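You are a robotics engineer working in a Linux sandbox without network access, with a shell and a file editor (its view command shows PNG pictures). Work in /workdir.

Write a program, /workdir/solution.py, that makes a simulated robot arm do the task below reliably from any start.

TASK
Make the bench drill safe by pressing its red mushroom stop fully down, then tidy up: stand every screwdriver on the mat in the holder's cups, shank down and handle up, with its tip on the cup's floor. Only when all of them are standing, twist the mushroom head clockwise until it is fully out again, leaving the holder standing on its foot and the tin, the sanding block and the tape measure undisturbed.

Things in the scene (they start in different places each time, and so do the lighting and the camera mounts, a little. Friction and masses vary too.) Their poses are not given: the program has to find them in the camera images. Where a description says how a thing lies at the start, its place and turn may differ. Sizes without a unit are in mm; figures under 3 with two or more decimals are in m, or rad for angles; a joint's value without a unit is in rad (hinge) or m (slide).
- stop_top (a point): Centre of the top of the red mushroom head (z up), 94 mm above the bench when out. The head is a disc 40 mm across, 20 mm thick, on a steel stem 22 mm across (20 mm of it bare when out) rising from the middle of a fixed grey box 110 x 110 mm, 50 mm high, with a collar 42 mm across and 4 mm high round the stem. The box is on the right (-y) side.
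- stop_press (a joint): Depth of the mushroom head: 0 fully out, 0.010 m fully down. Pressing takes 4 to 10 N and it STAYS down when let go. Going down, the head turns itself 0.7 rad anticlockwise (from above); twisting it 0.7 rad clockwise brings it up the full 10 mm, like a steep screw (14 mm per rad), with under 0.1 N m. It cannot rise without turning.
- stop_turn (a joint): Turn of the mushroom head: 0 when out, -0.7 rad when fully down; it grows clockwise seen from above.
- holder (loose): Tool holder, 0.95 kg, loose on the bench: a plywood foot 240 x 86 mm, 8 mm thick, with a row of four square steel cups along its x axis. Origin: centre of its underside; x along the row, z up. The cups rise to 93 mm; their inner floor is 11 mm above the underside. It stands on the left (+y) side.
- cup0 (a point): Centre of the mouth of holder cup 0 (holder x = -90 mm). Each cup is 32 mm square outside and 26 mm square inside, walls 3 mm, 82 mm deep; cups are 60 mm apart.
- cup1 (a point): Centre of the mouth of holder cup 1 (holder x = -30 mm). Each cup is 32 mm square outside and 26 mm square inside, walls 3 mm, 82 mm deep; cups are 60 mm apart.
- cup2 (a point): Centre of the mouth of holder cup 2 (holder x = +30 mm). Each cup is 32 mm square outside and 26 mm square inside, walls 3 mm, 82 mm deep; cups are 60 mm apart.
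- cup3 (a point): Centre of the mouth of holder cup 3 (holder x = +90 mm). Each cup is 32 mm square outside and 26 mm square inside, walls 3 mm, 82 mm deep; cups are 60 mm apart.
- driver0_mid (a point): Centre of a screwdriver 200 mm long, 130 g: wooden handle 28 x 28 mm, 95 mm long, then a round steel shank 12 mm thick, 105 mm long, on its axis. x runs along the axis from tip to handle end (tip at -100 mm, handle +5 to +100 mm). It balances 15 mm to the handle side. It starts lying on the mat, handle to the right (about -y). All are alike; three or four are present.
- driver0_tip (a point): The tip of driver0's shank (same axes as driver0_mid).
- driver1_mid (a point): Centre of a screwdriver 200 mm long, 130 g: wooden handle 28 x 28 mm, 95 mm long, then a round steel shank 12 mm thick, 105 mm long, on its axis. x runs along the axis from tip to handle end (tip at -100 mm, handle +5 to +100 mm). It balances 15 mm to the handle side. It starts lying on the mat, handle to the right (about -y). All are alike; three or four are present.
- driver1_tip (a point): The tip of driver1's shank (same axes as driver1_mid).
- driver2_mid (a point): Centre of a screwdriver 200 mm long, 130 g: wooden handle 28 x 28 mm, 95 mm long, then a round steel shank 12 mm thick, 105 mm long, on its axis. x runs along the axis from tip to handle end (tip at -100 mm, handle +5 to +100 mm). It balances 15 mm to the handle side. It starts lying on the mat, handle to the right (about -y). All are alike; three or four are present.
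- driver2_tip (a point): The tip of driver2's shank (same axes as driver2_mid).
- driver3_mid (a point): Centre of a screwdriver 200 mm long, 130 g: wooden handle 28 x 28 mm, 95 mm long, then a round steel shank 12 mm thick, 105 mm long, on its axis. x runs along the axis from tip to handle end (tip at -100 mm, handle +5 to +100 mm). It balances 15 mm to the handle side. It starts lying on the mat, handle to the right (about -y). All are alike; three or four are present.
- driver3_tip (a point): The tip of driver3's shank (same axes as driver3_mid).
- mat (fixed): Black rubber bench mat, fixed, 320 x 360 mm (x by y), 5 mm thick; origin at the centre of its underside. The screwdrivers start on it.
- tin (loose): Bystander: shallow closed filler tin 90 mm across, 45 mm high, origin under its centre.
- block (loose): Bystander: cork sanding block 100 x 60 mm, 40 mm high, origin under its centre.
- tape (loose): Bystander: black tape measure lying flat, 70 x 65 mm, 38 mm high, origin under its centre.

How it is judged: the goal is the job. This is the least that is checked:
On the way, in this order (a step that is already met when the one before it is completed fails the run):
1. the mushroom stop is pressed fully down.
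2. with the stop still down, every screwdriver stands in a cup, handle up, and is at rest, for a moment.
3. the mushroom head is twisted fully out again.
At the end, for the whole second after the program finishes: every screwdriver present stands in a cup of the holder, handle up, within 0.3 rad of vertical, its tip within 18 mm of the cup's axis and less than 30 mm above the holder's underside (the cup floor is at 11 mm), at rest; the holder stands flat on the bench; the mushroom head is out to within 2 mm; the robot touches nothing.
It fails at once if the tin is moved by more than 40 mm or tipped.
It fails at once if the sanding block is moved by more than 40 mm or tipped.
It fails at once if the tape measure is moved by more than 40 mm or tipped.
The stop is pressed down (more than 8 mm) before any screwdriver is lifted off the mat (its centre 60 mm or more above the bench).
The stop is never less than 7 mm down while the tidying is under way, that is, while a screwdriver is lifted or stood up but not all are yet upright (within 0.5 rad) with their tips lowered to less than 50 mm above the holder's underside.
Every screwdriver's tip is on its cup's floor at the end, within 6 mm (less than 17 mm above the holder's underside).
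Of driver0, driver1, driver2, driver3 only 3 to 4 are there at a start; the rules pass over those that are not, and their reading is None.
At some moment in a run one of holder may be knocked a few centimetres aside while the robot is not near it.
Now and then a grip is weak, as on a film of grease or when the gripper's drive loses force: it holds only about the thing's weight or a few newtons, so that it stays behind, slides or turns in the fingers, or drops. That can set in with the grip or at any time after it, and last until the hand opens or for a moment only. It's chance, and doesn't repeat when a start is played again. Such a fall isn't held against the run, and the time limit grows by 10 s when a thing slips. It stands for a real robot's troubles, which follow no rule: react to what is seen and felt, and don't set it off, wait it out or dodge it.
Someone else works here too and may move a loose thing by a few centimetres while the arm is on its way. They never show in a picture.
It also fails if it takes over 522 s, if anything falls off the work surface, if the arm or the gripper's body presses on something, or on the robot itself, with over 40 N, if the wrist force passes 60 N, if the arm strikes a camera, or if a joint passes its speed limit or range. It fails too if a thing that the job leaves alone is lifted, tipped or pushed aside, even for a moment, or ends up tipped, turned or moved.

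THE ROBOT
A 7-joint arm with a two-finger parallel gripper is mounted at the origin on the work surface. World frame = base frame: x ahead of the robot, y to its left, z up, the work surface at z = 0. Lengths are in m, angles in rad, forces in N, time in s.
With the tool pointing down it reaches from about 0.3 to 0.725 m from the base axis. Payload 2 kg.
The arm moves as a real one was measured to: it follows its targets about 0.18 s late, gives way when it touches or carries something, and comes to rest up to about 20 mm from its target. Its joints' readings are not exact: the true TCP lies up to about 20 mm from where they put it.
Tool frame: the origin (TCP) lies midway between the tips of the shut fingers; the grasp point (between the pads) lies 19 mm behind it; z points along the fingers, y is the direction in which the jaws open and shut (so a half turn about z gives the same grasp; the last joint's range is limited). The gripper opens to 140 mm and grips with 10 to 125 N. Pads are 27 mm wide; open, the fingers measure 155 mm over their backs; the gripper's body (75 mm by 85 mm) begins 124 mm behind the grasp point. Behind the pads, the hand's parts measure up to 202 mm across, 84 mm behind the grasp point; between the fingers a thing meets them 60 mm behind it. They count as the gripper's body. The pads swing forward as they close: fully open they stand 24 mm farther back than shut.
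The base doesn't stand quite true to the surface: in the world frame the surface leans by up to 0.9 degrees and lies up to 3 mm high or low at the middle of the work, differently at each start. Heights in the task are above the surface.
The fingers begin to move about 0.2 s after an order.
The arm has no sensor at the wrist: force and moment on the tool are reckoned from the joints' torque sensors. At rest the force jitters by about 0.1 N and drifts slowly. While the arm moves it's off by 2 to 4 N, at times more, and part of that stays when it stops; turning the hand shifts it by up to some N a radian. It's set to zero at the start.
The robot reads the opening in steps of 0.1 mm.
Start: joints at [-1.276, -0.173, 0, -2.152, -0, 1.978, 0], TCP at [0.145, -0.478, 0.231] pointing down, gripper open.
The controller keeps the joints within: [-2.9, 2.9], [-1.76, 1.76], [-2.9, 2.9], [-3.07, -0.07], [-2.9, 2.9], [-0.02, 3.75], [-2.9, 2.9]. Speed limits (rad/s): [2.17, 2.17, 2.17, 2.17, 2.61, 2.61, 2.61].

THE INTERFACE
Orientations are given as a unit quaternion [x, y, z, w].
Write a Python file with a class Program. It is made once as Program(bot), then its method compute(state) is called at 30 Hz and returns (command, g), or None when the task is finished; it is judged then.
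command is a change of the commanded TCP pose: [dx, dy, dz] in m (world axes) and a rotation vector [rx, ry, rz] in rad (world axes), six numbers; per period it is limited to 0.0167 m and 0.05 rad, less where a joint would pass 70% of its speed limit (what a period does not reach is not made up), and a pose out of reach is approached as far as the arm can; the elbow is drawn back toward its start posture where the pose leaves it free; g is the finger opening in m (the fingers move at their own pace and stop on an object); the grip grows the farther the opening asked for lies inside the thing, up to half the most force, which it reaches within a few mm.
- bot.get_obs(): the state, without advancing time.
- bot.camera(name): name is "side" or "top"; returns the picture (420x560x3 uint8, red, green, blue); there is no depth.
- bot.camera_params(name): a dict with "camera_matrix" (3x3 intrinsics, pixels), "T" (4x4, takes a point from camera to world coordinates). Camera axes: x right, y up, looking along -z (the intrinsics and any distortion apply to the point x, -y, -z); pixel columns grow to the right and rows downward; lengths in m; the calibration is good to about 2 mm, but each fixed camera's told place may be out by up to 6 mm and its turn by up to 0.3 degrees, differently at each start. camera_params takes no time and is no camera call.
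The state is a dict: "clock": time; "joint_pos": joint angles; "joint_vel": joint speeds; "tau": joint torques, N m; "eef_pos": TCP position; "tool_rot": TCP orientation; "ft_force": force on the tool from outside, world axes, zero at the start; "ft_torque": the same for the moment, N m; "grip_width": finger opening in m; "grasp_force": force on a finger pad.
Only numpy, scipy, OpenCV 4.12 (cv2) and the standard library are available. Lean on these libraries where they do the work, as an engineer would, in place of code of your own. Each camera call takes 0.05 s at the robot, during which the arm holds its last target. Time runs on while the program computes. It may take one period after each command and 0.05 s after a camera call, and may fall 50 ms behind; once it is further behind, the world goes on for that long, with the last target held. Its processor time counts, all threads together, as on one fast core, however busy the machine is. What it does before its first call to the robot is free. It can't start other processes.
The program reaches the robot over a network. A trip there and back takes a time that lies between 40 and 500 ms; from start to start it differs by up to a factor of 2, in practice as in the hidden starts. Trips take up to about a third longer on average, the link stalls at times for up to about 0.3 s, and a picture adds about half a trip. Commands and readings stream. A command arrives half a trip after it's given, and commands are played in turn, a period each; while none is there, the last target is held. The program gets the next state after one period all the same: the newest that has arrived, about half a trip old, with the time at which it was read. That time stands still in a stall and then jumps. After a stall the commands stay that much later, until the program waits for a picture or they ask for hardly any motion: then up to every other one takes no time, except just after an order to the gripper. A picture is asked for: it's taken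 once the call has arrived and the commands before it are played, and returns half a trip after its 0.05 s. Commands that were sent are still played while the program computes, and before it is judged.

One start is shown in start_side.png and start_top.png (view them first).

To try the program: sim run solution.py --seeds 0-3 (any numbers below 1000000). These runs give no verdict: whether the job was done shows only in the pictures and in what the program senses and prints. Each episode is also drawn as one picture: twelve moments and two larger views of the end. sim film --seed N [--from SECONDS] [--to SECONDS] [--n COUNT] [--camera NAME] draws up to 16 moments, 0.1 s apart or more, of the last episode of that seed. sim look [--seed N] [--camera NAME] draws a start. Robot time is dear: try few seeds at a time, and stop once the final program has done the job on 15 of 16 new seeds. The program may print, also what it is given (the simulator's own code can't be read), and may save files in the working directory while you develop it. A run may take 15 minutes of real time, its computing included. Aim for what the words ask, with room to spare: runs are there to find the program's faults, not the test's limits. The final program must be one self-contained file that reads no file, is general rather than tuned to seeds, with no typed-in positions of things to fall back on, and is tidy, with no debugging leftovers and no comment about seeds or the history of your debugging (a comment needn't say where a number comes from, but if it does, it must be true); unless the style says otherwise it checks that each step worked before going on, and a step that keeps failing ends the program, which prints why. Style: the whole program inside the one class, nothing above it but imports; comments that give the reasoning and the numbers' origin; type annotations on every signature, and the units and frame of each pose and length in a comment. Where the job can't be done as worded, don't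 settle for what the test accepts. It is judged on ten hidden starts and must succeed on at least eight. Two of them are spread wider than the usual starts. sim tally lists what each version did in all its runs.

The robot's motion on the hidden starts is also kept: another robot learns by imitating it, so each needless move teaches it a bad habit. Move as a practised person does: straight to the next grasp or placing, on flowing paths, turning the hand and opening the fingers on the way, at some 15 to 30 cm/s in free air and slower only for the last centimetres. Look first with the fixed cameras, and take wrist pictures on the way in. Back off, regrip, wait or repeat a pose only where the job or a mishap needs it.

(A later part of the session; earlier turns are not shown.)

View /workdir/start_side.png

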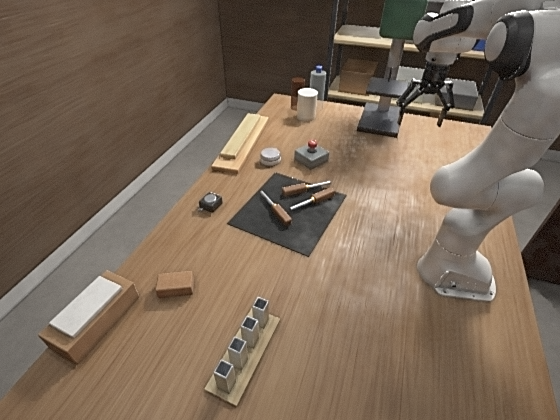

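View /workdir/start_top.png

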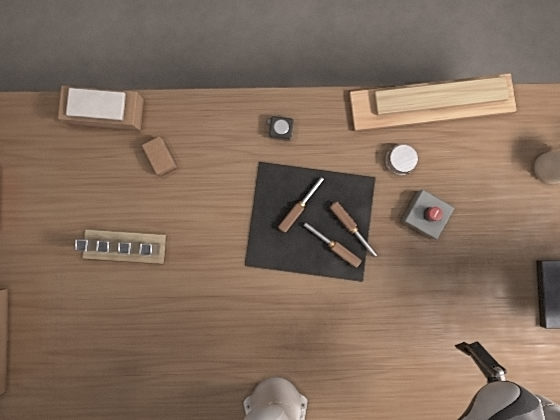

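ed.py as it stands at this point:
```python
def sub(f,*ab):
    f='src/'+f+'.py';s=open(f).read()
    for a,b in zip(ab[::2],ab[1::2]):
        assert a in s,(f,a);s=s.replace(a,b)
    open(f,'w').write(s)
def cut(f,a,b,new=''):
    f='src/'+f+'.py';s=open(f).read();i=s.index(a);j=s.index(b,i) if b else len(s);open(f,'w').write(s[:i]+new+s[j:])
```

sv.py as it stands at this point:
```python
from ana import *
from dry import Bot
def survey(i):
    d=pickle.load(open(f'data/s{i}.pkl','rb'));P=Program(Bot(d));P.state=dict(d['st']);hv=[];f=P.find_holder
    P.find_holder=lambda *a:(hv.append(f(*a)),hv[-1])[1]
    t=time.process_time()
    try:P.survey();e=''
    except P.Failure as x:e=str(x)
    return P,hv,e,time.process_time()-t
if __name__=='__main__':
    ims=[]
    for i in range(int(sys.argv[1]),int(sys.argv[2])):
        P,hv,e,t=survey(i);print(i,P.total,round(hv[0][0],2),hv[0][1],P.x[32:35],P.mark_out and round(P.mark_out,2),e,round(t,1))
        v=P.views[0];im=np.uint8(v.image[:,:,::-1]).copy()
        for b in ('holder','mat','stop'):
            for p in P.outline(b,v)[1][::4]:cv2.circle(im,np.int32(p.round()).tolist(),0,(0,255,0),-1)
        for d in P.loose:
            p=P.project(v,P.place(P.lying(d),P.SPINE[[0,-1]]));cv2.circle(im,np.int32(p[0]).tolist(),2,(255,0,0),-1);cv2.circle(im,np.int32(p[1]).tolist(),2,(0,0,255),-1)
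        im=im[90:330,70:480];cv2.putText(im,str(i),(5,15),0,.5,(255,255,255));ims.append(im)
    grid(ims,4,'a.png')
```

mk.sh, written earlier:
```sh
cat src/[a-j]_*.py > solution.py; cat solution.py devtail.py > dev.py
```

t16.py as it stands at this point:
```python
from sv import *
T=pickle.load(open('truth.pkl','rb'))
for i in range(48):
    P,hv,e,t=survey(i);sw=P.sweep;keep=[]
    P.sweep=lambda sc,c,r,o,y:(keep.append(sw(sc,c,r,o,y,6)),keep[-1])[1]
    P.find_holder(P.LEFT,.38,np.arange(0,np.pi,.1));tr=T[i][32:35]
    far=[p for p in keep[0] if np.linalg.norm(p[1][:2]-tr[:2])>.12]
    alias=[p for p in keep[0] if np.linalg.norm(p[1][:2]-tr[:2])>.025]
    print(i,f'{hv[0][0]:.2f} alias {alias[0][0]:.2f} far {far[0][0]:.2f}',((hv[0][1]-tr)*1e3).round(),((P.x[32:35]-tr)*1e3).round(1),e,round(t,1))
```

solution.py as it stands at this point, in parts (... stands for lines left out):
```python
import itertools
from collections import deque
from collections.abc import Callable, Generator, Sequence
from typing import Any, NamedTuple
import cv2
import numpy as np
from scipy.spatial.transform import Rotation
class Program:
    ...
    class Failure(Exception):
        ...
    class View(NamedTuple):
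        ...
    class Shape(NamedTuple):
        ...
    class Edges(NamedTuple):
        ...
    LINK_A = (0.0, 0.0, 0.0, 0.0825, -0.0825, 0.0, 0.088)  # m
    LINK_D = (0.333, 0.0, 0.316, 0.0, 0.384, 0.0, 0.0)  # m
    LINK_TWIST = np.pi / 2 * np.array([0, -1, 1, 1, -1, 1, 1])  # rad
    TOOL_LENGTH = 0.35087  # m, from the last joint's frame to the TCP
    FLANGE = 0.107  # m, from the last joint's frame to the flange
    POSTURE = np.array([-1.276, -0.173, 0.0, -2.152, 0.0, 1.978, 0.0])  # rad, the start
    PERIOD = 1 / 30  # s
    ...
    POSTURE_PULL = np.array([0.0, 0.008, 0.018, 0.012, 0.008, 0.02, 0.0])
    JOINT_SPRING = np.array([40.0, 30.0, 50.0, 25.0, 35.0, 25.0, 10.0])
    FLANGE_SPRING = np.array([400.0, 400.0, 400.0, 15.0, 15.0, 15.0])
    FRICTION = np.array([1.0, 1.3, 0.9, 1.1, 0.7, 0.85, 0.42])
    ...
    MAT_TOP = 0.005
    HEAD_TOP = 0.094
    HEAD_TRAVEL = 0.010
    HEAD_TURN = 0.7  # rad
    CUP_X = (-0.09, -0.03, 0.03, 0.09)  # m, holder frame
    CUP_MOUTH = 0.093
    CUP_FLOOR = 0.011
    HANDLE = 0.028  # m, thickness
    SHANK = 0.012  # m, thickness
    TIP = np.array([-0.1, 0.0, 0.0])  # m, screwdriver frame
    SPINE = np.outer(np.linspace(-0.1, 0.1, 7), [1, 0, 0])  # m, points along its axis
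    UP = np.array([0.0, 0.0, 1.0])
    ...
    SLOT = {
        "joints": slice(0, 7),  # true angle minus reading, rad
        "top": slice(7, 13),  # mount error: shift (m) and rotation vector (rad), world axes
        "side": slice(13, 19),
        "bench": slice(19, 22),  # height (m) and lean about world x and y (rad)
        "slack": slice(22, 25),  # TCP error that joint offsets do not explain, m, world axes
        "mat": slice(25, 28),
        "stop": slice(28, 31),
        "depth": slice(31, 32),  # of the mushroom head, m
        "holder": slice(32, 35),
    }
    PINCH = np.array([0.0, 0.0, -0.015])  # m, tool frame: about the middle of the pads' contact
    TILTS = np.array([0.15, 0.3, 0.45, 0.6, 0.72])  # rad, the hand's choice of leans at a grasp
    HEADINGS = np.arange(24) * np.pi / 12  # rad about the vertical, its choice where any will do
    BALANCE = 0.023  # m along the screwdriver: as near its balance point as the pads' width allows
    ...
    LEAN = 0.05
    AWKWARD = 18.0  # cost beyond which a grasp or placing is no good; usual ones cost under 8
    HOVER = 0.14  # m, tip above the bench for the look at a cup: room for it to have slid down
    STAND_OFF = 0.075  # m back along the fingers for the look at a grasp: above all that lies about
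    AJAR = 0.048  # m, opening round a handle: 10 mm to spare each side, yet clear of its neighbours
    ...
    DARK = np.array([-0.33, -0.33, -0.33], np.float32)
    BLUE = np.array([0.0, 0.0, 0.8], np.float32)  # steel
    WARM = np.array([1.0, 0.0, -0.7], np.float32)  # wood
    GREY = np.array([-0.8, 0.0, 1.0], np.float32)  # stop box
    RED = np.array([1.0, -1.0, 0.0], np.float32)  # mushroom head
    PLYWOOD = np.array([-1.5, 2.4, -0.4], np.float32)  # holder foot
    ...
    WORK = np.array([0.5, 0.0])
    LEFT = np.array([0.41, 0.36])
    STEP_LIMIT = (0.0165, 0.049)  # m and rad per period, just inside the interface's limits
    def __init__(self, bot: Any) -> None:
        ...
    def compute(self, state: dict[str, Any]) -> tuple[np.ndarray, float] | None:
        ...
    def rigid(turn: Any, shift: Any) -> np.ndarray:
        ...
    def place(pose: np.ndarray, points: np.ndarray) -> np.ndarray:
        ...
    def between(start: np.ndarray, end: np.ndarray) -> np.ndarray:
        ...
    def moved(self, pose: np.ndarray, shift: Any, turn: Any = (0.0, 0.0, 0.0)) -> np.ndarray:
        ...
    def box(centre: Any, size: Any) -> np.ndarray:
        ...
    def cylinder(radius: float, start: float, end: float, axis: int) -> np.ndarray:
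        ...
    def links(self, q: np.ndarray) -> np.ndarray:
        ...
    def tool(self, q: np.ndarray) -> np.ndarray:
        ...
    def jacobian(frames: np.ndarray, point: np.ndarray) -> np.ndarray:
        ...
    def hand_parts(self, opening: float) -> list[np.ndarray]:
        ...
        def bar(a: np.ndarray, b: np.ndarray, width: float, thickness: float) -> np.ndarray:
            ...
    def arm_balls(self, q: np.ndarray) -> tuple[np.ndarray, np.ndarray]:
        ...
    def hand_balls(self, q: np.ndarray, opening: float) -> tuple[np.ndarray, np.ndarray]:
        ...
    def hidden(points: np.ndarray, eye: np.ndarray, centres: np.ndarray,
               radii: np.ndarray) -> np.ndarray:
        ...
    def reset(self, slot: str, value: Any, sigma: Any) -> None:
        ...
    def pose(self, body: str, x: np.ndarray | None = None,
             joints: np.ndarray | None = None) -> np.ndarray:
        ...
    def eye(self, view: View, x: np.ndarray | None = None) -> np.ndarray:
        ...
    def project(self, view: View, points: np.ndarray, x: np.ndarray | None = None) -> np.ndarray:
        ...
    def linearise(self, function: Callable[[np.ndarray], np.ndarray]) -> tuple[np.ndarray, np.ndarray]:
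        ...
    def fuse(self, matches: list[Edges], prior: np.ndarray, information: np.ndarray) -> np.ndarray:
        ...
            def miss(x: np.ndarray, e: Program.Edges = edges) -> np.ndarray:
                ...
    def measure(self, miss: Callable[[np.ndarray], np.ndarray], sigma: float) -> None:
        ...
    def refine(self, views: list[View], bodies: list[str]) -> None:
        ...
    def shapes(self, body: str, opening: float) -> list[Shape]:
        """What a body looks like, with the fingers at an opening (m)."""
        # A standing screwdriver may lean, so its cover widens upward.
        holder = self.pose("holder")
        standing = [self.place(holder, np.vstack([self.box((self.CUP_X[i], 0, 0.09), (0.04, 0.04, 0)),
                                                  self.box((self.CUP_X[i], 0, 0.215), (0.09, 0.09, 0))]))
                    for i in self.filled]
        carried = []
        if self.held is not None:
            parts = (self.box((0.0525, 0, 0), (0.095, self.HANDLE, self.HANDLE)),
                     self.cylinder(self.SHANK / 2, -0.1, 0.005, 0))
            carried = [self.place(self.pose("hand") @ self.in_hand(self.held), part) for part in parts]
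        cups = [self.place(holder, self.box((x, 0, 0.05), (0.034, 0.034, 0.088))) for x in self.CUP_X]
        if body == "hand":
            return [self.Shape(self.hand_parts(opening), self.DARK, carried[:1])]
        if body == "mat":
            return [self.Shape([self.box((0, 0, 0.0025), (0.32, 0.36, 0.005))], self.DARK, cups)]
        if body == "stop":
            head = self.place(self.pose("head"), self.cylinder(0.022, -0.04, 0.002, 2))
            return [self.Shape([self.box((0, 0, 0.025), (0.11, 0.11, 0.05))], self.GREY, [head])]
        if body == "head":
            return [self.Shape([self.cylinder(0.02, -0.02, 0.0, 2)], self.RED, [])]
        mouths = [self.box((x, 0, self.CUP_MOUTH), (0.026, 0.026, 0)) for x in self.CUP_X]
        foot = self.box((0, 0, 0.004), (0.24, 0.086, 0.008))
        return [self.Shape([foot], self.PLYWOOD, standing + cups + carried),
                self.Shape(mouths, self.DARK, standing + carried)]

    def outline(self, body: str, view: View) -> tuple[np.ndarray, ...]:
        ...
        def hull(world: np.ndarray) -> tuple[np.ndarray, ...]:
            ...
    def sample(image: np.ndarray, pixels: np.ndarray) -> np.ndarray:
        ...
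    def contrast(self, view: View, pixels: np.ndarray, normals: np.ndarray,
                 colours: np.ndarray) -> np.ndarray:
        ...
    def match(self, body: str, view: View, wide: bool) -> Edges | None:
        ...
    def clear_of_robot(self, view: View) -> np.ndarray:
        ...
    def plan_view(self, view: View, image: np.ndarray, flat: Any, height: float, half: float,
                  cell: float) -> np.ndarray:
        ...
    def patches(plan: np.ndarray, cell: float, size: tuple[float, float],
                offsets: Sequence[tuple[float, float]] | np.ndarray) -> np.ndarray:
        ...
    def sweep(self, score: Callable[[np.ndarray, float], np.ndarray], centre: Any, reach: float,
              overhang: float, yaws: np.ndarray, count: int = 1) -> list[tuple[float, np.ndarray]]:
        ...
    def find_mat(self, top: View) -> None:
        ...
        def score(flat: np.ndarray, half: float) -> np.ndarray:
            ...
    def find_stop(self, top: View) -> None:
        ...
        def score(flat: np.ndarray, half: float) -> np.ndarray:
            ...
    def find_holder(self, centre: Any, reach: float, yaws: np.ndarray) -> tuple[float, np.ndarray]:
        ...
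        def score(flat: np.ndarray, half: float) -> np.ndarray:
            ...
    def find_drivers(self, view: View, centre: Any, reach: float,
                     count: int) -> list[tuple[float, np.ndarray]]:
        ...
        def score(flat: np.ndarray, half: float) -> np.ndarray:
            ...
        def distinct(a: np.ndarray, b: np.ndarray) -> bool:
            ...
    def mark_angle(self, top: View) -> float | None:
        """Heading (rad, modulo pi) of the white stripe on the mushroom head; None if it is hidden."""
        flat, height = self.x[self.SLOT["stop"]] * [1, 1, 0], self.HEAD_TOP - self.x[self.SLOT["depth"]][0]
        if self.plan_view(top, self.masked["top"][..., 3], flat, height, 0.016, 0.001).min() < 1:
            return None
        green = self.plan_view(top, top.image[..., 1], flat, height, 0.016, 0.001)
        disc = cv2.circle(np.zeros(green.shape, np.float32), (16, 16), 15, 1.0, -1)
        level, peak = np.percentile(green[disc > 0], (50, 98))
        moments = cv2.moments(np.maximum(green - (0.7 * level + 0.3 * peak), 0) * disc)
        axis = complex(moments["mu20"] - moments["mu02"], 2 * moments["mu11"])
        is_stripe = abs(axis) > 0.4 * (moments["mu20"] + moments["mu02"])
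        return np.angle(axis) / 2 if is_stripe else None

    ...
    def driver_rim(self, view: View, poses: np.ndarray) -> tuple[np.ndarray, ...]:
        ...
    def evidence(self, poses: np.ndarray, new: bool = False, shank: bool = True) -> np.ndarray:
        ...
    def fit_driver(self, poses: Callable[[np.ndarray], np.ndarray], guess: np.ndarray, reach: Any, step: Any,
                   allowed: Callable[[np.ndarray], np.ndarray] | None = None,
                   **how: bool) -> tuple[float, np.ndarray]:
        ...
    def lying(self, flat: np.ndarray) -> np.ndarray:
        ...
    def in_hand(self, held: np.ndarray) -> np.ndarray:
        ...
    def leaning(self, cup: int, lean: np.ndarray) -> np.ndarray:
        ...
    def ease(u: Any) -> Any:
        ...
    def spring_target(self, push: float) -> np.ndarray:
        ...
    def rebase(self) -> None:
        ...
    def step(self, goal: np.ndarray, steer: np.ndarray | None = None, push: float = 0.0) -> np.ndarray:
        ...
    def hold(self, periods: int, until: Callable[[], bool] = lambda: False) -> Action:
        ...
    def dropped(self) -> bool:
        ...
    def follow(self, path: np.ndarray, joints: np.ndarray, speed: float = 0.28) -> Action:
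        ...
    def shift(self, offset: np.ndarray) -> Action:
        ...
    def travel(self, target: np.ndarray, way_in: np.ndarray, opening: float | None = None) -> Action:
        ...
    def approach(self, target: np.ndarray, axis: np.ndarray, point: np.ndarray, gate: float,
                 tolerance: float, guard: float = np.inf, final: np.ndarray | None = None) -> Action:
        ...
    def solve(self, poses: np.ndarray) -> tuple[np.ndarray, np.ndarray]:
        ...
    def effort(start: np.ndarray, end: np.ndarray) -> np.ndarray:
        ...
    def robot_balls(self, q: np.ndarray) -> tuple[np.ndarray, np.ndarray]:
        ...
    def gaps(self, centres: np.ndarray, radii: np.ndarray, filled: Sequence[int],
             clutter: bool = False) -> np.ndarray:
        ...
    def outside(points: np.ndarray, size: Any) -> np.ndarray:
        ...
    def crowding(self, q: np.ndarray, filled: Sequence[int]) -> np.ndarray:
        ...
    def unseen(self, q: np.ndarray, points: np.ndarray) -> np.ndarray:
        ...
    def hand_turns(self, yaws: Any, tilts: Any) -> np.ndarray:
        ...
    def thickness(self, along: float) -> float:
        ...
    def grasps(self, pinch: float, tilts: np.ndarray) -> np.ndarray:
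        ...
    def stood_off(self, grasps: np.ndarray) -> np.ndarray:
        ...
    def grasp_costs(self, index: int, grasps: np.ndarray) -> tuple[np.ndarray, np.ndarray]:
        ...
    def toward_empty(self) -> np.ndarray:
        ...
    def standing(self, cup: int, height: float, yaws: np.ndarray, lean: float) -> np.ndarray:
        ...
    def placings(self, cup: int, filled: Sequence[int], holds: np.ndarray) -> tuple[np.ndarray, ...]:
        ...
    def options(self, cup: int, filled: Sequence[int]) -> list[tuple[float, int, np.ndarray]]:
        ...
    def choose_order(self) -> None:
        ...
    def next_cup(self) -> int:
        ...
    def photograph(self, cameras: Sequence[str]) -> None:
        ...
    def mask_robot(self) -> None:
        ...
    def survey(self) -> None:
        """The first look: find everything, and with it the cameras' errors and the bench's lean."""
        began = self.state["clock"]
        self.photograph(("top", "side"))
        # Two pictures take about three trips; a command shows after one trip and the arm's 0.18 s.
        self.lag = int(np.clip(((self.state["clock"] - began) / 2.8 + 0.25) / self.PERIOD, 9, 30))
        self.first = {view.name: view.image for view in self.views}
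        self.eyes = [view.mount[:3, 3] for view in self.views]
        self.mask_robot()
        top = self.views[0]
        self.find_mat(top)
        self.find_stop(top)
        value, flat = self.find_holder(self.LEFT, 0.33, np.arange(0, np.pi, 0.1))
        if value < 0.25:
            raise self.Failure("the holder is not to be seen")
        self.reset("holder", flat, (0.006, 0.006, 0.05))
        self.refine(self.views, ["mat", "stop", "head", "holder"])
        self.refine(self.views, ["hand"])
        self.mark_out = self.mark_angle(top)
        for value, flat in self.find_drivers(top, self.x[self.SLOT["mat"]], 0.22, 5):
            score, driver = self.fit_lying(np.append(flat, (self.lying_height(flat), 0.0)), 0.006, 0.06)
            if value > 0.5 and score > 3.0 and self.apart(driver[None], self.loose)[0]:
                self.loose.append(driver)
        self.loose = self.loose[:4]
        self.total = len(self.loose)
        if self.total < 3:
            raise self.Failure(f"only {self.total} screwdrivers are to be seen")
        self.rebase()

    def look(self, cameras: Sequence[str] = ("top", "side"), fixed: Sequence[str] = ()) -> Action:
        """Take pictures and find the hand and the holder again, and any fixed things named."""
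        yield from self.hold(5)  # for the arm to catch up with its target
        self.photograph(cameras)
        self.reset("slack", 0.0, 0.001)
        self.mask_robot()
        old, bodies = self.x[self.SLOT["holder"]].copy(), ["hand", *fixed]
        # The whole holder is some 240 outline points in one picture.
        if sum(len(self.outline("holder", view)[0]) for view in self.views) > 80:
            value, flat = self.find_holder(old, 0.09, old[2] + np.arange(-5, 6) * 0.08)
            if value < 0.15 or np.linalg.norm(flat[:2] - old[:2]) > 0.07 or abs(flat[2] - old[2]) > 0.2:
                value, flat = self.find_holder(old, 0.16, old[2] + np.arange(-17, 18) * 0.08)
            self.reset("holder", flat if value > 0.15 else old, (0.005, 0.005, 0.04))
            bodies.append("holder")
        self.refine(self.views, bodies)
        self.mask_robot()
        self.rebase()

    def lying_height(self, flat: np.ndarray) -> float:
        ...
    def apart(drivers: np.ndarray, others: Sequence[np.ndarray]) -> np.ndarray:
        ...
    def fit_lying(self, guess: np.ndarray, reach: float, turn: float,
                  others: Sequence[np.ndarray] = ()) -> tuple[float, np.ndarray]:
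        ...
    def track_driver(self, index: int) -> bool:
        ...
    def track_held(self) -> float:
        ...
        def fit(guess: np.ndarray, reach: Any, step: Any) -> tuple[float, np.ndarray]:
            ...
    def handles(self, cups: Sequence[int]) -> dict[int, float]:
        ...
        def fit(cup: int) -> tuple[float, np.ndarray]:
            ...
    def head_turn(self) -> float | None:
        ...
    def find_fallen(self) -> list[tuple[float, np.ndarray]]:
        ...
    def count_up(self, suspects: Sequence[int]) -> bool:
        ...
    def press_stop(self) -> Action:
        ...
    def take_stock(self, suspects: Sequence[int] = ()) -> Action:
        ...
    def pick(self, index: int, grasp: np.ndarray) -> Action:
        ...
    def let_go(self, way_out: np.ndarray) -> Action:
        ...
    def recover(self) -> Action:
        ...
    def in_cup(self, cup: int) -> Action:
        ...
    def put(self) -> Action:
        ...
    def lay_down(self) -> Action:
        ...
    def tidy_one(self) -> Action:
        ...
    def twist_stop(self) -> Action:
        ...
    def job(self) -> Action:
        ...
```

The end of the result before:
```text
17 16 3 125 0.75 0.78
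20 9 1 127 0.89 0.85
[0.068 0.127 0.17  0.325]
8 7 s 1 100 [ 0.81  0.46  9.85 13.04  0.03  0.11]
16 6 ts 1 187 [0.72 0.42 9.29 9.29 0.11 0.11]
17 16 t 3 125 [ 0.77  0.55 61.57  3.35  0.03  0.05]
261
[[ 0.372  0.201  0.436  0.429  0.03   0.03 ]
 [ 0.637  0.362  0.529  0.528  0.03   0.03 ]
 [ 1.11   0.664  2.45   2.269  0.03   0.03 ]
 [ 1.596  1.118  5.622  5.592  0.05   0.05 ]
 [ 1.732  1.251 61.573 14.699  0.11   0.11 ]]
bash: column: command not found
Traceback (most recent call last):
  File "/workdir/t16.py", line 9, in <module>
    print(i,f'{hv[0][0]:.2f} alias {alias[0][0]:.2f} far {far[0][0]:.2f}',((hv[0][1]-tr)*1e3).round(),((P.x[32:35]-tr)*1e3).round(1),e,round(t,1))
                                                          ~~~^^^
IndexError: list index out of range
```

```bash
cd /workdir && export OMP_NUM_THREADS=1 OPENBLAS_NUM_THREADS=1; python3 - <<'E'
from ed import *
sub('i_look','if value < 0.25:','if value < 0.6:','value < 0.15 or','value < 0.25 or','value > 0.15 else','value > 0.25 else')
E
sh mk.sh; sed -i 's/far\[0\]\[0\]:.2f/far[0][0] if far else 0:.2f/' t16.py; python3 t16.py | awk '{printf "%s %s %s %s | ", $1,$2,$4,$6}'
cat > t19.py <<'E'
from sv import *
ims=[]
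for i in range(48):
    P,hv,e,t=survey(i);v=P.views[0]
    im=cv2.resize(np.uint8(P.plan_view(v,v.image,P.x[28:31]*[1,1,0],.094,.024,.001)[:,:,::-1]),None,fx=3,fy=3,interpolation=cv2.INTER_NEAREST)
    if P.mark_out is not None:cv2.line(im,(73,73),(int(73+70*np.cos(P.mark_out)),int(73+70*np.sin(P.mark_out))),(0,255,0))
    cv2.putText(im,f'{i} {(P.mark_out-P.x[30]+.78)%1.5708-.78 if P.mark_out else 9:.2f}',(2,12),0,.45,(255,255,0));ims.append(im)
grid(ims,8,'a.png')
E
python3 t19.py
```

View /workdir/a.png

```text
0 1.69 1.16 0.31 | 1 1.37 0.87 0.45 | 2 1.57 1.06 0.38 | 3 1.31 1.01 0.33 | 4 1.42 0.98 0.61 | 5 1.50 0.96 0.33 | 6 1.52 1.14 0.35 | 7 1.31 1.12 0.28 | 8 1.59 1.12 0.36 | 9 1.67 1.11 0.00 | 10 1.28 0.85 0.00 | 11 1.41 1.13 0.59 | 12 1.50 1.10 0.00 | 13 1.67 1.18 0.30 | 14 1.51 1.08 0.32 | 15 1.59 1.06 0.33 | 16 1.49 1.08 0.37 | 17 1.48 1.02 0.63 | 18 1.23 0.93 0.38 | 19 1.47 1.02 0.30 | 20 1.40 1.10 0.26 | 21 1.07 0.82 0.36 | 22 1.45 1.03 0.64 | 23 1.64 1.19 0.74 | 24 1.37 1.03 0.33 | 25 1.46 1.12 0.22 | 26 1.46 1.04 0.32 | 27 1.37 1.00 0.29 | 28 1.51 1.08 0.53 | 29 1.53 1.17 0.26 | 30 1.05 0.83 0.51 | 31 1.25 1.09 0.29 | 32 1.48 1.06 0.58 | 33 1.30 0.94 0.32 | 34 0.91 0.68 0.32 | 35 1.54 1.16 0.35 | 36 1.55 1.12 0.29 | 37 1.35 0.95 0.35 | 38 1.27 0.97 0.33 | 39 1.52 1.12 0.34 | 40 1.31 1.09 0.43 | 41 1.61 1.02 0.40 | 42 1.40 1.05 0.24 | 43 1.38 0.95 0.60 | 44 1.46 1.09 0.36 | 45 1.29 1.09 0.30 | 46 1.06 0.83 0.30 | 47 1.58 1.11 0.00 |
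```

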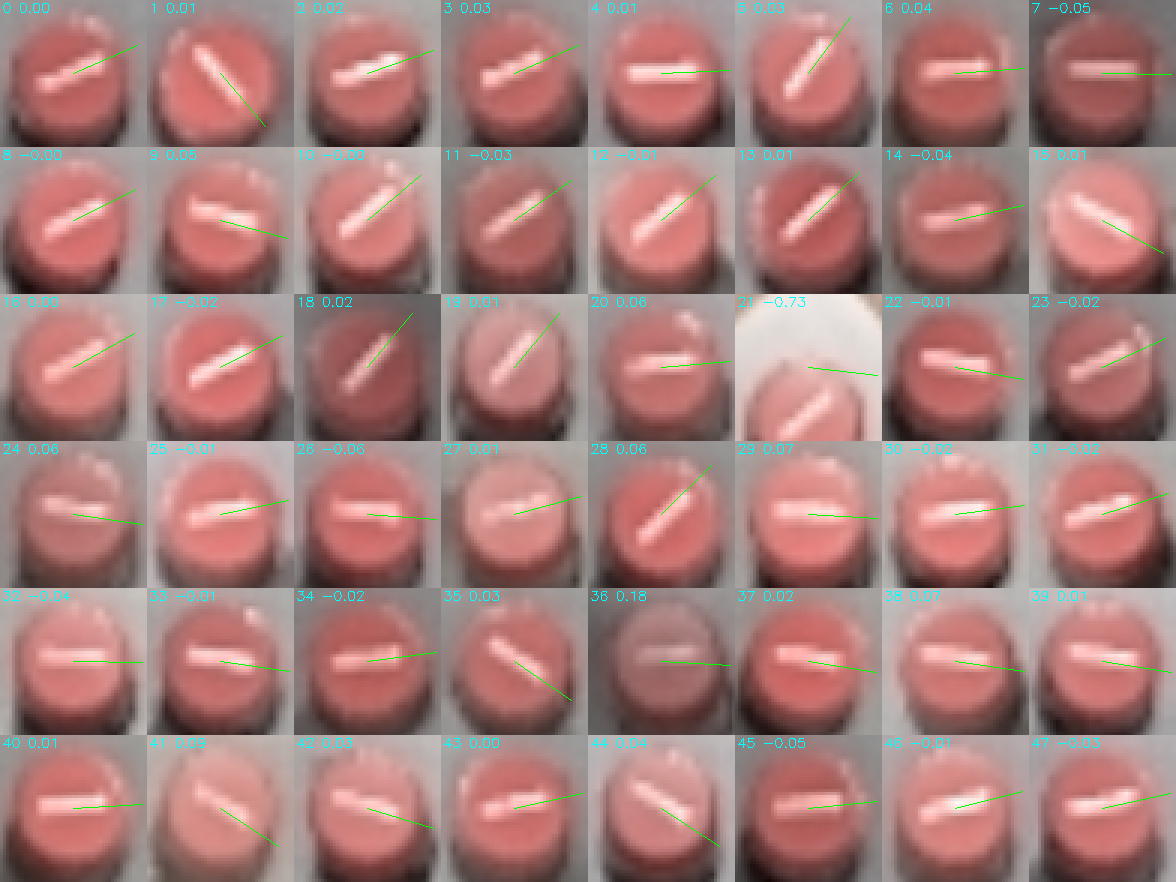

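```bash
cd /workdir && export OMP_NUM_THREADS=1 OPENBLAS_NUM_THREADS=1; cat > t20.py <<'E'
from sv import *
ims=[]
for i in (21,36,41,19):
    d=pickle.load(open(f'data/s{i}.pkl','rb'));P=Program(Bot(d));P.state=dict(d['st']);P.photograph(('top','side'));P.mask_robot();P.find_stop(P.views[0]);a=P.x[28:31].copy()
    ims+=[draw(P,v,['stop','head'],np.r_[a[:2],.05],(70,70),5) for v in P.views]
    P,hv,e,t=survey(i);print(a,P.x[28:31],P.x[7:22])
    ims+=[draw(P,v,['stop','head'],np.r_[a[:2],.05],(70,70),5) for v in P.views]
grid(ims,4,'a.png')
E
python3 t20.py
```

View /workdir/a.png

```text
[ 0.541 -0.398  0.84 ] [ 0.539 -0.417  0.854] [-0.    -0.003 -0.006  0.     0.004  0.001 -0.     0.01   0.006 -0.002 -0.004  0.001  0.001  0.005  0.006]
[ 0.392 -0.482  1.44 ] [ 0.392 -0.483  1.447] [ 0.002  0.001 -0.    -0.001  0.001 -0.001 -0.002  0.003  0.003  0.001 -0.001 -0.     0.    -0.005  0.011]
[ 0.566 -0.351  0.48 ] [ 0.567 -0.356  0.48 ] [ 0.001 -0.001  0.003 -0.003 -0.     0.002  0.001  0.002 -0.001  0.005  0.002 -0.001  0.001 -0.011 -0.   ]
[ 0.52  -0.419  0.72 ] [ 0.521 -0.425  0.691] [ 0.002  0.     0.004 -0.003  0.001 -0.002 -0.003  0.004  0.003  0.001  0.001 -0.    -0.001  0.006 -0.008]
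```

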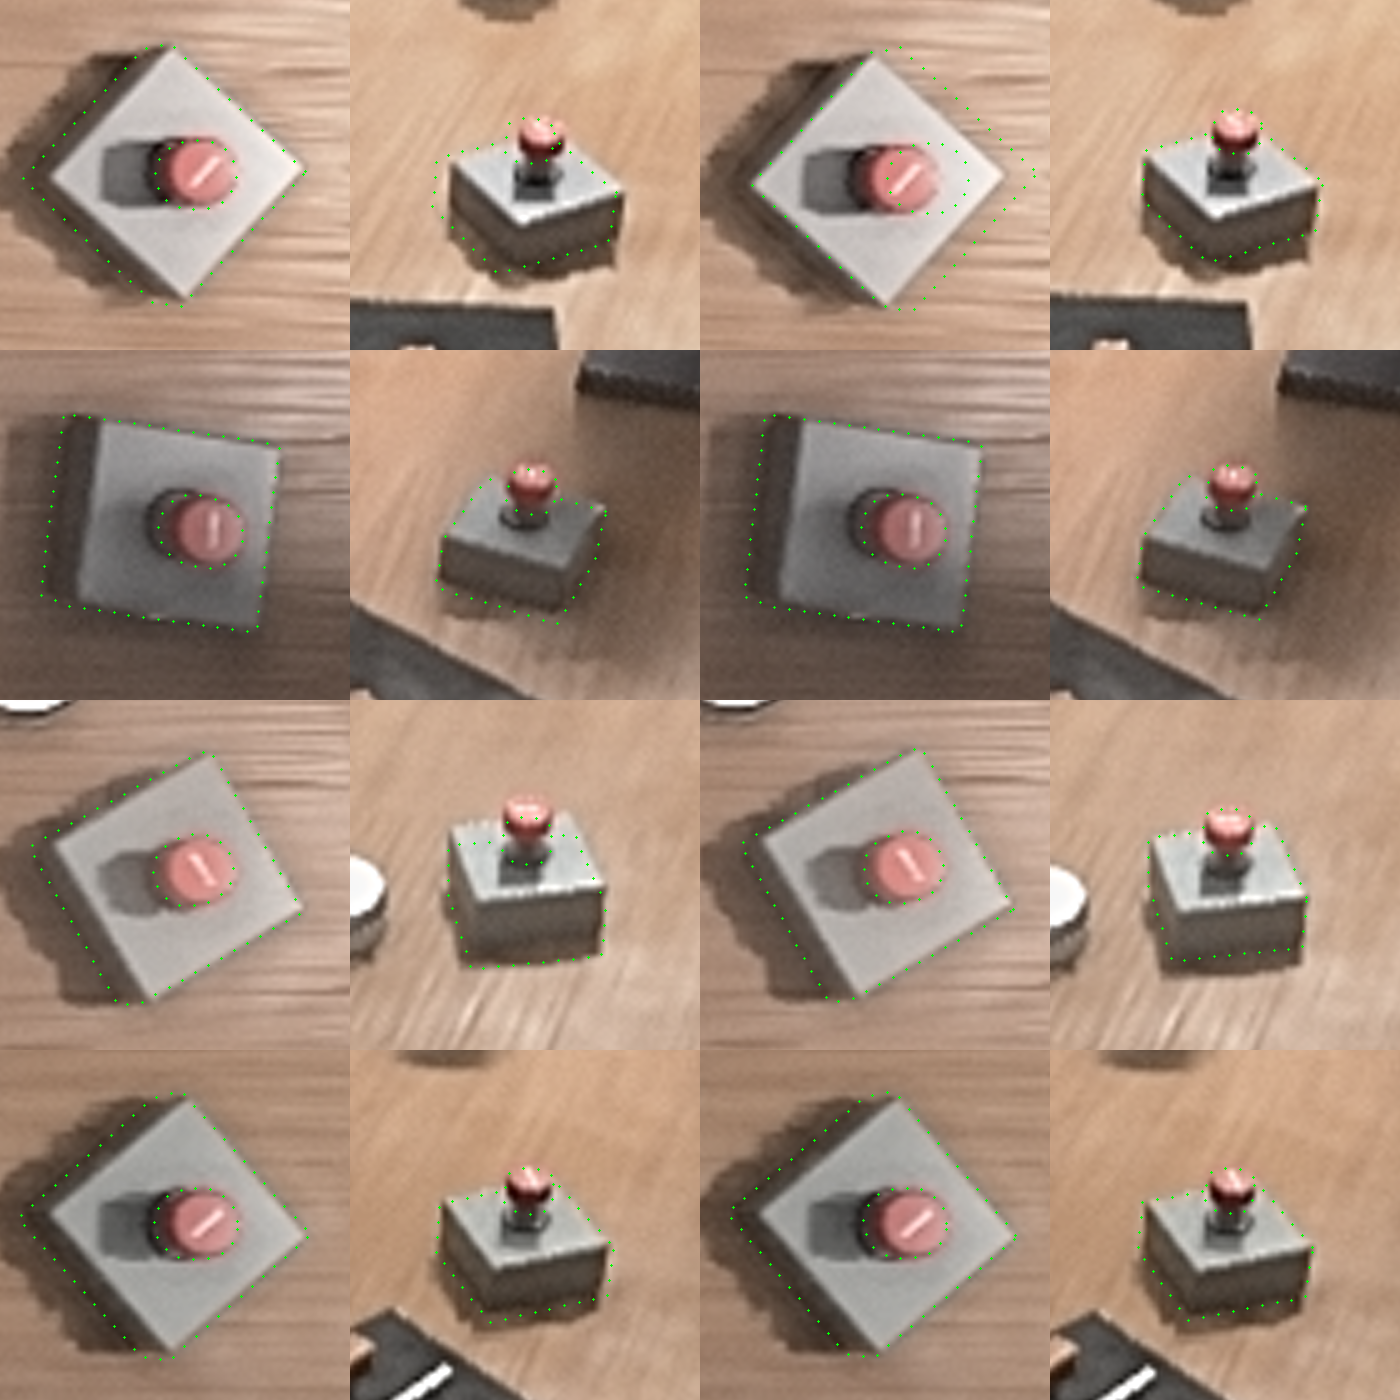

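```bash
cd /workdir && export OMP_NUM_THREADS=1 OPENBLAS_NUM_THREADS=1; python3 - <<'E'
from ed import *
sub('e_edges','''            head = self.place(self.pose("head"), self.cylinder(0.022, -0.04, 0.002, 2))
            return [self.Shape([self.box((0, 0, 0.025), (0.11, 0.11, 0.05))], self.GREY, [head])]
''','''            # Only the box's lid is grey; its sides mirror the bench.
            head = self.place(self.pose("head"), self.cylinder(0.022, -0.04, 0.002, 2))
            return [self.Shape([self.box((0, 0, 0.05), (0.11, 0.11, 0))], self.GREY, [head])]
''')
cut('f1_search','''        flat, height = self.x[self.SLOT["stop"]] * [1, 1, 0]''',None,'''        centre, height = self.x[self.SLOT["stop"]], self.HEAD_TOP - self.x[self.SLOT["depth"]][0]
        if self.plan_view(top, self.masked["top"][..., 3], centre, height, 0.016, 0.001).min() < 1:
            return None
        green = np.ascontiguousarray(top.image[..., 1])

        def score(flat: np.ndarray, half: float) -> np.ndarray:
            plan = self.plan_view(top, green, flat, height, half, 0.0005)
            middle, left, right = self.patches(plan, 0.0005, (0.024, 0.002), [(0, 0), (0, 0.005), (0, -0.005)])
            return middle - (left + right) / 2

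        value, flat = self.sweep(score, centre, 0.005, 0.014, np.arange(0, np.pi, 0.02))[0]
        self.dbg=(value,flat[:2]-centre[:2])
        return flat[2] if value > 10 else None

''')
E
sh mk.sh; sed -i "s/    cv2.putText(im,f'{i}/    print(i,round(P.dbg[0]),(P.dbg[1]*1e3).round(1),((P.x[28:31]-T[i][28:31])*1e3).round(1),end=' | ');cv2.putText(im,f'{i}/; s/^ims=\[\]/ims=[];T=pickle.load(open('truth.pkl','rb'))/" t19.py; python3 t19.py
```

View /workdir/a.png

```text
0 75 [-0.2 -0.5] [-0.3  0.3 -1.2] | 1 77 [ 0.1 -1.4] [-0.7  2.1 10.3] | 2 95 [ 0.6 -1.3] [-0.3 -0.2 -1.9] | 3 75 [ 0.  -1.1] [-0.5 -0.9  2.7] | 4 96 [ 0.5 -0. ] [-0.  -1.  -2.2] | 5 79 [-0.4 -0.3] [-0.6 -2.   5.4] | 6 75 [ 0.5 -0.5] [ 0.  -1.   1.9] | 7 73 [ 0.5 -1.5] [ -0.3   1.  -19.7] | 8 72 [0. 0.] [ 0.8 -1.3 -2.8] | 9 76 [ 0.6 -0.3] [ 1.3 -1.9 70.5] | 10 75 [ 0.1 -1.4] [-0.4 -1.5 -1.4] | 11 72 [ 0.5 -1. ] [ -0.5  -0.6 -22.9] | 12 71 [ 0.1 -0.7] [-0.4 -1.   1. ] | 13 99 [ 0.8 -2.1] [ 0.7 -3.3  4.6] | 14 58 [ 0.9 -0.7] [ -0.1  -0.4 -13.1] | 15 64 [ 0.2 -0.4] [-0.1 -1.4 -0.3] | 16 56 [-0.  -1.1] [-0.1 -1.4  2.6] | 17 93 [ 1.1 -1.1] [ -0.3  -2.1 -11.8] | 18 74 [-0.1 -0.7] [ 0.3 -1.4  8.3] | 19 54 [0. 0.] [-0.1 -3.2  9.4] | 20 69 [-0.1 -1. ] [ 0.2 -0.6 -0.1] | 21 51 [-0.8  0.7] [-1.1 14.5 -0.5] | 22 83 [ 0.2 -1. ] [ 0.6 -1.1 -4.9] | 23 67 [-0.2 -1.6] [ -0.3  -0.5 -21.6] | 24 56 [ 0.2 -1. ] [ 0.3 -1.2 23.5] | 25 71 [ 1.5 -0.3] [ -0.5   1.3 -15. ] | 26 68 [ 0.1 -1. ] [ -0.   -0.6 -15.2] | 27 41 [ 0.7 -1.2] [-0.7 -0.8 -4.9] | 28 74 [0. 0.] [ 1.1  0.6 39.9] | 29 61 [0.5 0. ] [-0.5 -0.8  7.5] | 30 77 [ 0.4 -0.6] [ 0.4 -0.2 -6.8] | 31 81 [-0.1 -0.5] [-1.2 -3.  -3.3] | 32 54 [ 0. -1.] [ -0.1  -0.7 -18.7] | 33 82 [0. 0.] [-0.2 -1.1  8.5] | 34 65 [0. 0.] [ 0.3 -0.5 -0.3] | 35 67 [1.1 0.2] [ 0.3 -0.9  7.9] | 36 35 [ 2.9 -1.2] [ -0.   -1.2 -15.4] | 37 70 [ 0.2 -1. ] [  0.6  -0.4 -17.1] | 38 67 [ 0.1 -1. ] [0.  0.7 6.8] | 39 71 [ 0.1 -1. ] [ -0.1  -0.8 -30. ] | 40 79 [-0.1 -1. ] [ -0.6  -2.8 -21.6] | 41 42 [0.8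 0.5] [ 0.4 -1.6 25.6] | 42 53 [0. 0.] [-0.6 -1.4 -0.4] | 43 69 [ 1.2 -1.3] [ -0.8   1.9 -11.2] | 44 57 [-0.2 -0.7] [-0.5 -2.7 18.9] | 45 68 [ 0.4 -1. ] [ -0.   -0.8 -11.5] | 46 76 [ 0.4 -0.6] [ -0.1  -0.6 -24.6] | 47 82 [ 0.2 -1.6] [ 0.  -0.4 -9.7] |
```

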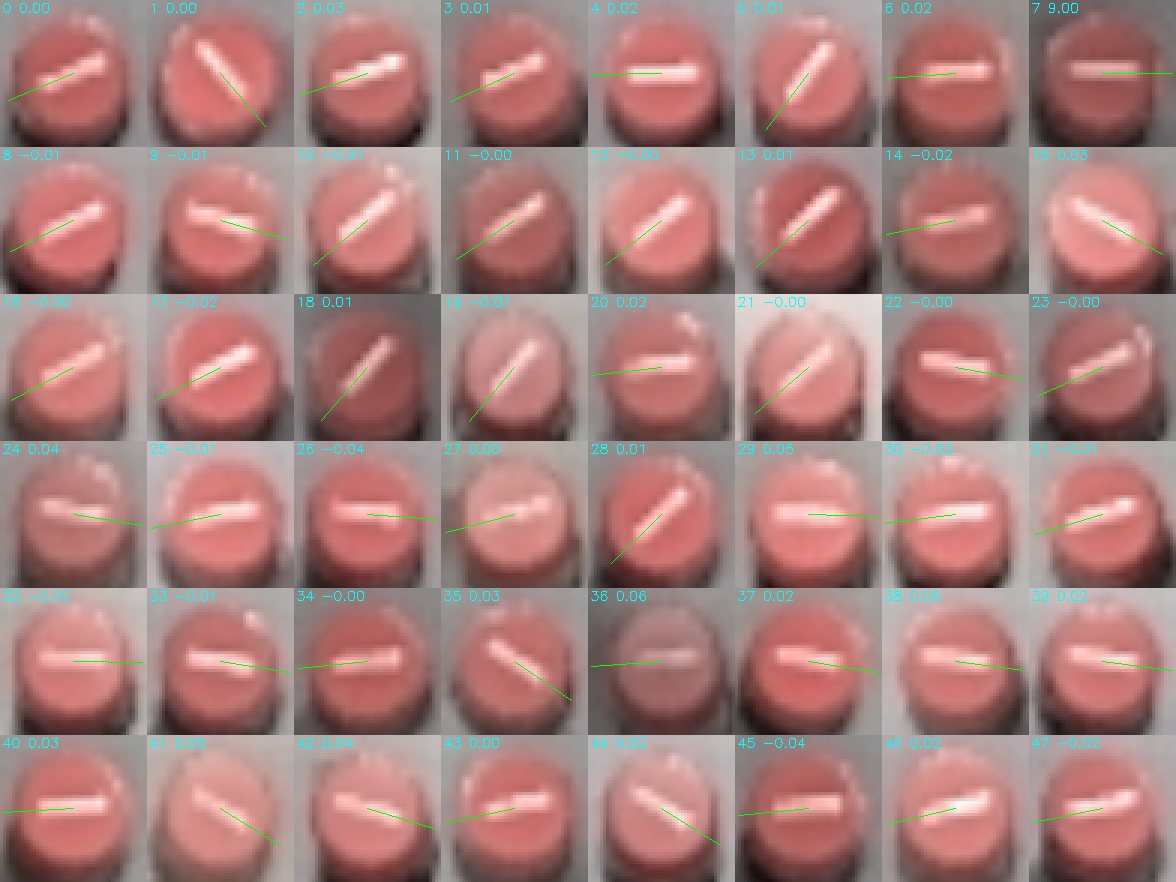

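```bash
cd /workdir && export OMP_NUM_THREADS=1 OPENBLAS_NUM_THREADS=1; cat > t21.py <<'E'
from sv import *
for i in range(48):
    P,hv,e,t=survey(i);top=P.views[0];o=[];got=[]
    for value, flat in P.find_drivers(top, P.x[P.SLOT["mat"]], 0.22, 5):
        score, d = P.fit_lying(np.append(flat, (P.lying_height(flat), 0.0)), 0.006, 0.06)
        s2,d2=P.fit_lying(d,.02,.06)
        ap=P.apart(d[None],got)[0]
        if ap and value>.5 and score>3:got.append(d)
        o.append(f'{value:.2f}/{score:.1f}{"" if ap else "x"}'+(f'[{s2:.1f} {np.linalg.norm(d2[:2]-d[:2])*1e3:.0f}]' if score>3 and np.linalg.norm(d2[:2]-d[:2])>.004 else ''))
    print(i,P.total,*o)
for i in range(2,len(RUNS)):
    L,K=load(i)
    if len(K)<9 or '2590.515' in RUNS[i]:continue
    P=at(K[0]);m=P.mark_angle(P.views[0]);o=[]
    for k in K[2:]:
        P=at(k);P.mark_out=m;t=P.head_turn()
        if t is not None:o.append(f'{t:.2f}({P.dbg[0]:.0f})')
    print(i,*o)
E
python3 t21.py
```

```text
0 4 1.04/7.3 1.04/7.4 1.04/7.3 1.04/7.0 0.24/5.8x[7.0 22]
1 3 1.07/7.8 1.07/7.5 1.06/7.3 0.35/3.1x[6.6 29] 0.35/2.7x
2 4 1.04/7.2 1.04/7.4 1.04/7.8 1.04/7.7 0.29/6.1x[7.7 22]
3 4 1.04/6.9 1.04/6.3 1.04/6.5 1.04/6.6 0.37/4.8x[6.3 19]
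4 3 1.04/6.9 1.04/7.0 1.04/7.0 0.18/3.1x[6.1 26] 0.16/0.7x
5 4 1.04/6.7 1.04/6.3 1.04/5.7 1.04/6.3 0.22/0.4
6 3 1.05/7.6 1.04/7.1 1.04/7.5 0.29/5.3x[7.1 20] 0.27/5.1x[6.4 10]
7 3 1.07/6.4 1.06/6.2 1.06/5.8 0.36/4.3x[5.8 19] 0.26/2.0x
8 4 1.04/5.4 1.04/6.7 1.04/6.5 1.04/6.6 0.32/4.8x[6.6 20]
9 4 1.05/5.9 1.05/6.0 1.05/6.3 1.04/6.1 0.30/5.0x[5.7 19]
10 4 1.04/6.2 1.04/6.3 1.04/6.3 1.04/5.6 0.25/0.2
11 4 1.06/7.4 1.06/7.4 1.05/7.7 1.05/6.8 0.37/5.8x[7.7 18]
12 3 1.05/7.0 1.05/6.4 1.04/6.6 0.35/2.9x 0.23/3.4x[5.9 22]
13 3 1.06/7.5 1.06/7.1 1.05/6.5 0.42/4.8x[7.1 21] 0.32/4.5x[6.6 23]
14 3 1.06/6.7 1.04/7.0 1.04/6.5 0.23/2.1x 0.17/0.5
15 4 1.06/5.8 1.05/6.7 1.05/6.3 1.05/6.4 0.25/-0.2
16 4 1.04/7.3 1.04/4.5 1.04/5.4 1.04/6.9 0.55/5.6x[6.9 20]
17 4 1.06/6.7 1.06/7.3 1.05/7.4 1.05/7.5 0.46/4.9x[7.5 25]
18 4 1.05/6.8 1.05/6.3 1.04/6.5 0.75/5.0[5.4 13] 0.40/5.5x
19 4 1.04/6.3 1.04/6.3 1.04/6.6 1.03/6.6 0.25/1.2
20 3 1.06/6.5 1.06/6.3 1.05/6.9 0.52/4.6x[6.5 22] 0.46/4.6x[6.9 23]
21 3 1.04/5.2 1.04/7.3 1.04/7.2 0.54/6.8x 0.44/2.6x
22 4 1.05/6.5 1.05/6.7 1.05/6.2 1.05/7.2 0.24/2.9x
23 4 1.04/6.4 1.04/5.8 1.04/7.3 1.04/6.6 0.26/4.9x[6.3 20]
24 3 1.05/6.8 1.04/6.7 1.04/7.0 0.32/5.1x[6.6 20] 0.25/5.5x[6.8 23]
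25 4 1.06/6.5 1.05/6.4 1.05/6.9 1.04/6.5 0.55/5.3x[5.8 10]
26 4 1.05/7.0 1.05/6.2 1.04/6.4 1.04/6.3 0.33/2.3x
27 3 1.07/6.9 1.06/7.1 1.05/7.1 1.01/5.6x[6.5 11] 0.36/2.1
28 4 1.05/6.9 1.05/6.5 1.04/7.3 1.04/7.0 0.26/1.2
29 3 1.07/6.4 1.05/6.9 1.05/7.2 0.39/6.0x[6.5 10] 0.21/0.4
30 4 1.06/7.1 1.05/7.4 1.05/6.5 1.05/5.4 0.29/5.9x[7.4 22]
31 3 1.05/7.3 1.05/7.2 1.04/6.7 0.61/5.6x[7.4 17] 0.26/4.6x[7.2 25]
32 3 1.05/6.2 1.05/6.9 1.04/7.2 0.39/4.9x[6.9 21] 0.24/0.5
33 3 1.06/6.2 1.06/6.5 1.06/6.4 0.24/0.5x 0.24/2.1x
34 3 1.04/5.8 1.04/5.9 1.04/7.0 0.25/1.9x 0.21/3.3x[4.5 14]
35 3 1.05/7.1 1.05/6.2 1.04/6.6 0.27/1.3x 0.26/1.7x
36 3 1.04/6.0 1.04/6.3 1.04/6.3 0.25/0.0x 0.24/0.2x
37 3 1.04/6.4 1.03/6.3 1.03/6.6 0.23/2.2x 0.22/-0.9
38 3 1.05/6.2 1.04/7.1 1.04/7.2 0.38/5.4x[7.2 19] 0.29/4.7x[6.2 22]
39 3 1.07/6.4 1.05/6.9 1.05/6.9 0.97/5.1x[6.4 13] 0.35/1.2x
40 3 1.06/7.1 1.06/6.1 1.05/7.0 0.52/4.8x[7.1 24] 0.27/3.2x[5.8 31]
41 3 1.05/6.2 1.04/7.2 1.04/7.1 0.27/0.8 0.22/0.7x
42 3 1.04/7.0 1.04/7.2 1.04/7.4 0.27/2.1x 0.21/0.2
43 4 1.05/6.7 1.05/7.0 1.05/6.7 1.04/6.9 0.32/5.1x[7.0 20]
44 4 1.05/6.5 1.05/5.3 1.04/6.3 1.04/6.4 0.24/4.1x[6.4 23]
45 3 1.05/6.9 1.05/6.4 1.04/7.3 0.43/4.6x[6.4 20] 0.23/2.9x
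46 4 1.04/6.5 1.04/5.7 1.04/6.3 1.04/5.9 0.38/3.8x[5.9 21]
47 4 1.07/6.5 1.05/4.9 1.05/7.6 1.05/7.1 0.31/3.9x[6.5 20]
2 0.70(86) 0.70(89) 0.70(87) 0.70(88) 0.70(86) 0.70(89) 0.70(89) 0.70(89)
3 0.74(89) 0.74(88) 0.74(89) 0.74(86) 0.74(83) 0.74(86) 0.00(79)
4 0.70(80) 0.70(81) 0.70(78) 0.70(75) 0.70(78) 0.70(78) 0.70(77) 0.72(77) 0.70(77) 0.00(78)
5 0.70(85) 0.70(86) 0.70(86) 0.70(86) 0.70(89) 0.70(83) 0.70(88) 0.70(88) 0.70(89) 0.70(88) 0.70(89) 0.00(105)
6 0.70(65) 0.70(64) 0.70(66) 0.70(65) 0.70(68) 0.68(68) 0.70(63) 0.70(67) 0.02(79)
7 0.72(76) 0.72(76) 0.72(74) 0.72(75) 0.72(75) 0.72(76) 0.72(69) 0.72(72) 0.00(71)
8 0.72(81) 0.70(84) 0.70(82) 0.70(83) 0.70(84) 0.70(84) 0.70(83) 0.70(83) -0.04(71)
9 0.72(84) 0.72(84) 0.72(84) 0.72(81) 0.72(83) 0.72(85) 0.72(85) 0.00(90)
10 0.68(67) 0.68(67) 0.68(67) 0.68(66) 0.68(67) 0.68(67) 0.68(67) 0.00(74)
15 0.72(92) 0.72(94) 0.72(88) 0.72(87) 0.72(91) 0.72(90) 0.72(92) 0.72(90) 0.72(91) 0.72(92) 0.02(70)
16 0.78(68) 0.76(72) 0.78(72) 0.78(70) 0.76(70) 0.76(71) 0.76(71) 0.78(72) 0.78(72) 0.78(71) 0.74(71) 0.78(71) 0.74(70) 0.78(71) 0.78(71) -0.02(79)
17 0.70(65) 0.70(67) 0.70(66) 0.70(68) 0.70(67) 0.70(71) 0.70(67) 0.70(66) 0.70(69) 0.70(69) 0.72(63) 0.00(83)
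18 0.70(70) 0.70(70) 0.70(68) 0.70(69) 0.70(70) 0.70(70) 0.70(71) 0.70(70) 0.70(70) 0.70(69) 0.70(71) 0.70(70) 0.70(69)
19 0.70(69) 0.70(70) 0.70(70) 0.70(69) 0.70(70) 0.70(71) 0.70(70) 0.70(70) 0.70(68) 0.70(70) 0.70(71) 0.70(69) 0.70(70) 0.00(76)
20 0.78(67) 0.78(71) 0.76(71) 0.76(70) 0.78(70) 0.74(67) 0.78(71) 0.78(70) 0.76(69) 0.76(70) 0.78(69) 0.78(72) 0.78(69) 0.78(70) 0.76(69) 0.78(69) 0.76(70) 0.00(80)
22 0.70(65) 0.70(66) 0.70(66) 0.70(66) 0.70(66) 0.70(67) 0.70(69) 0.70(69) 0.70(68) 0.70(67) 0.72(63) 0.70(68) 0.70(67) 0.70(66) 0.70(68) 0.00(82)
```

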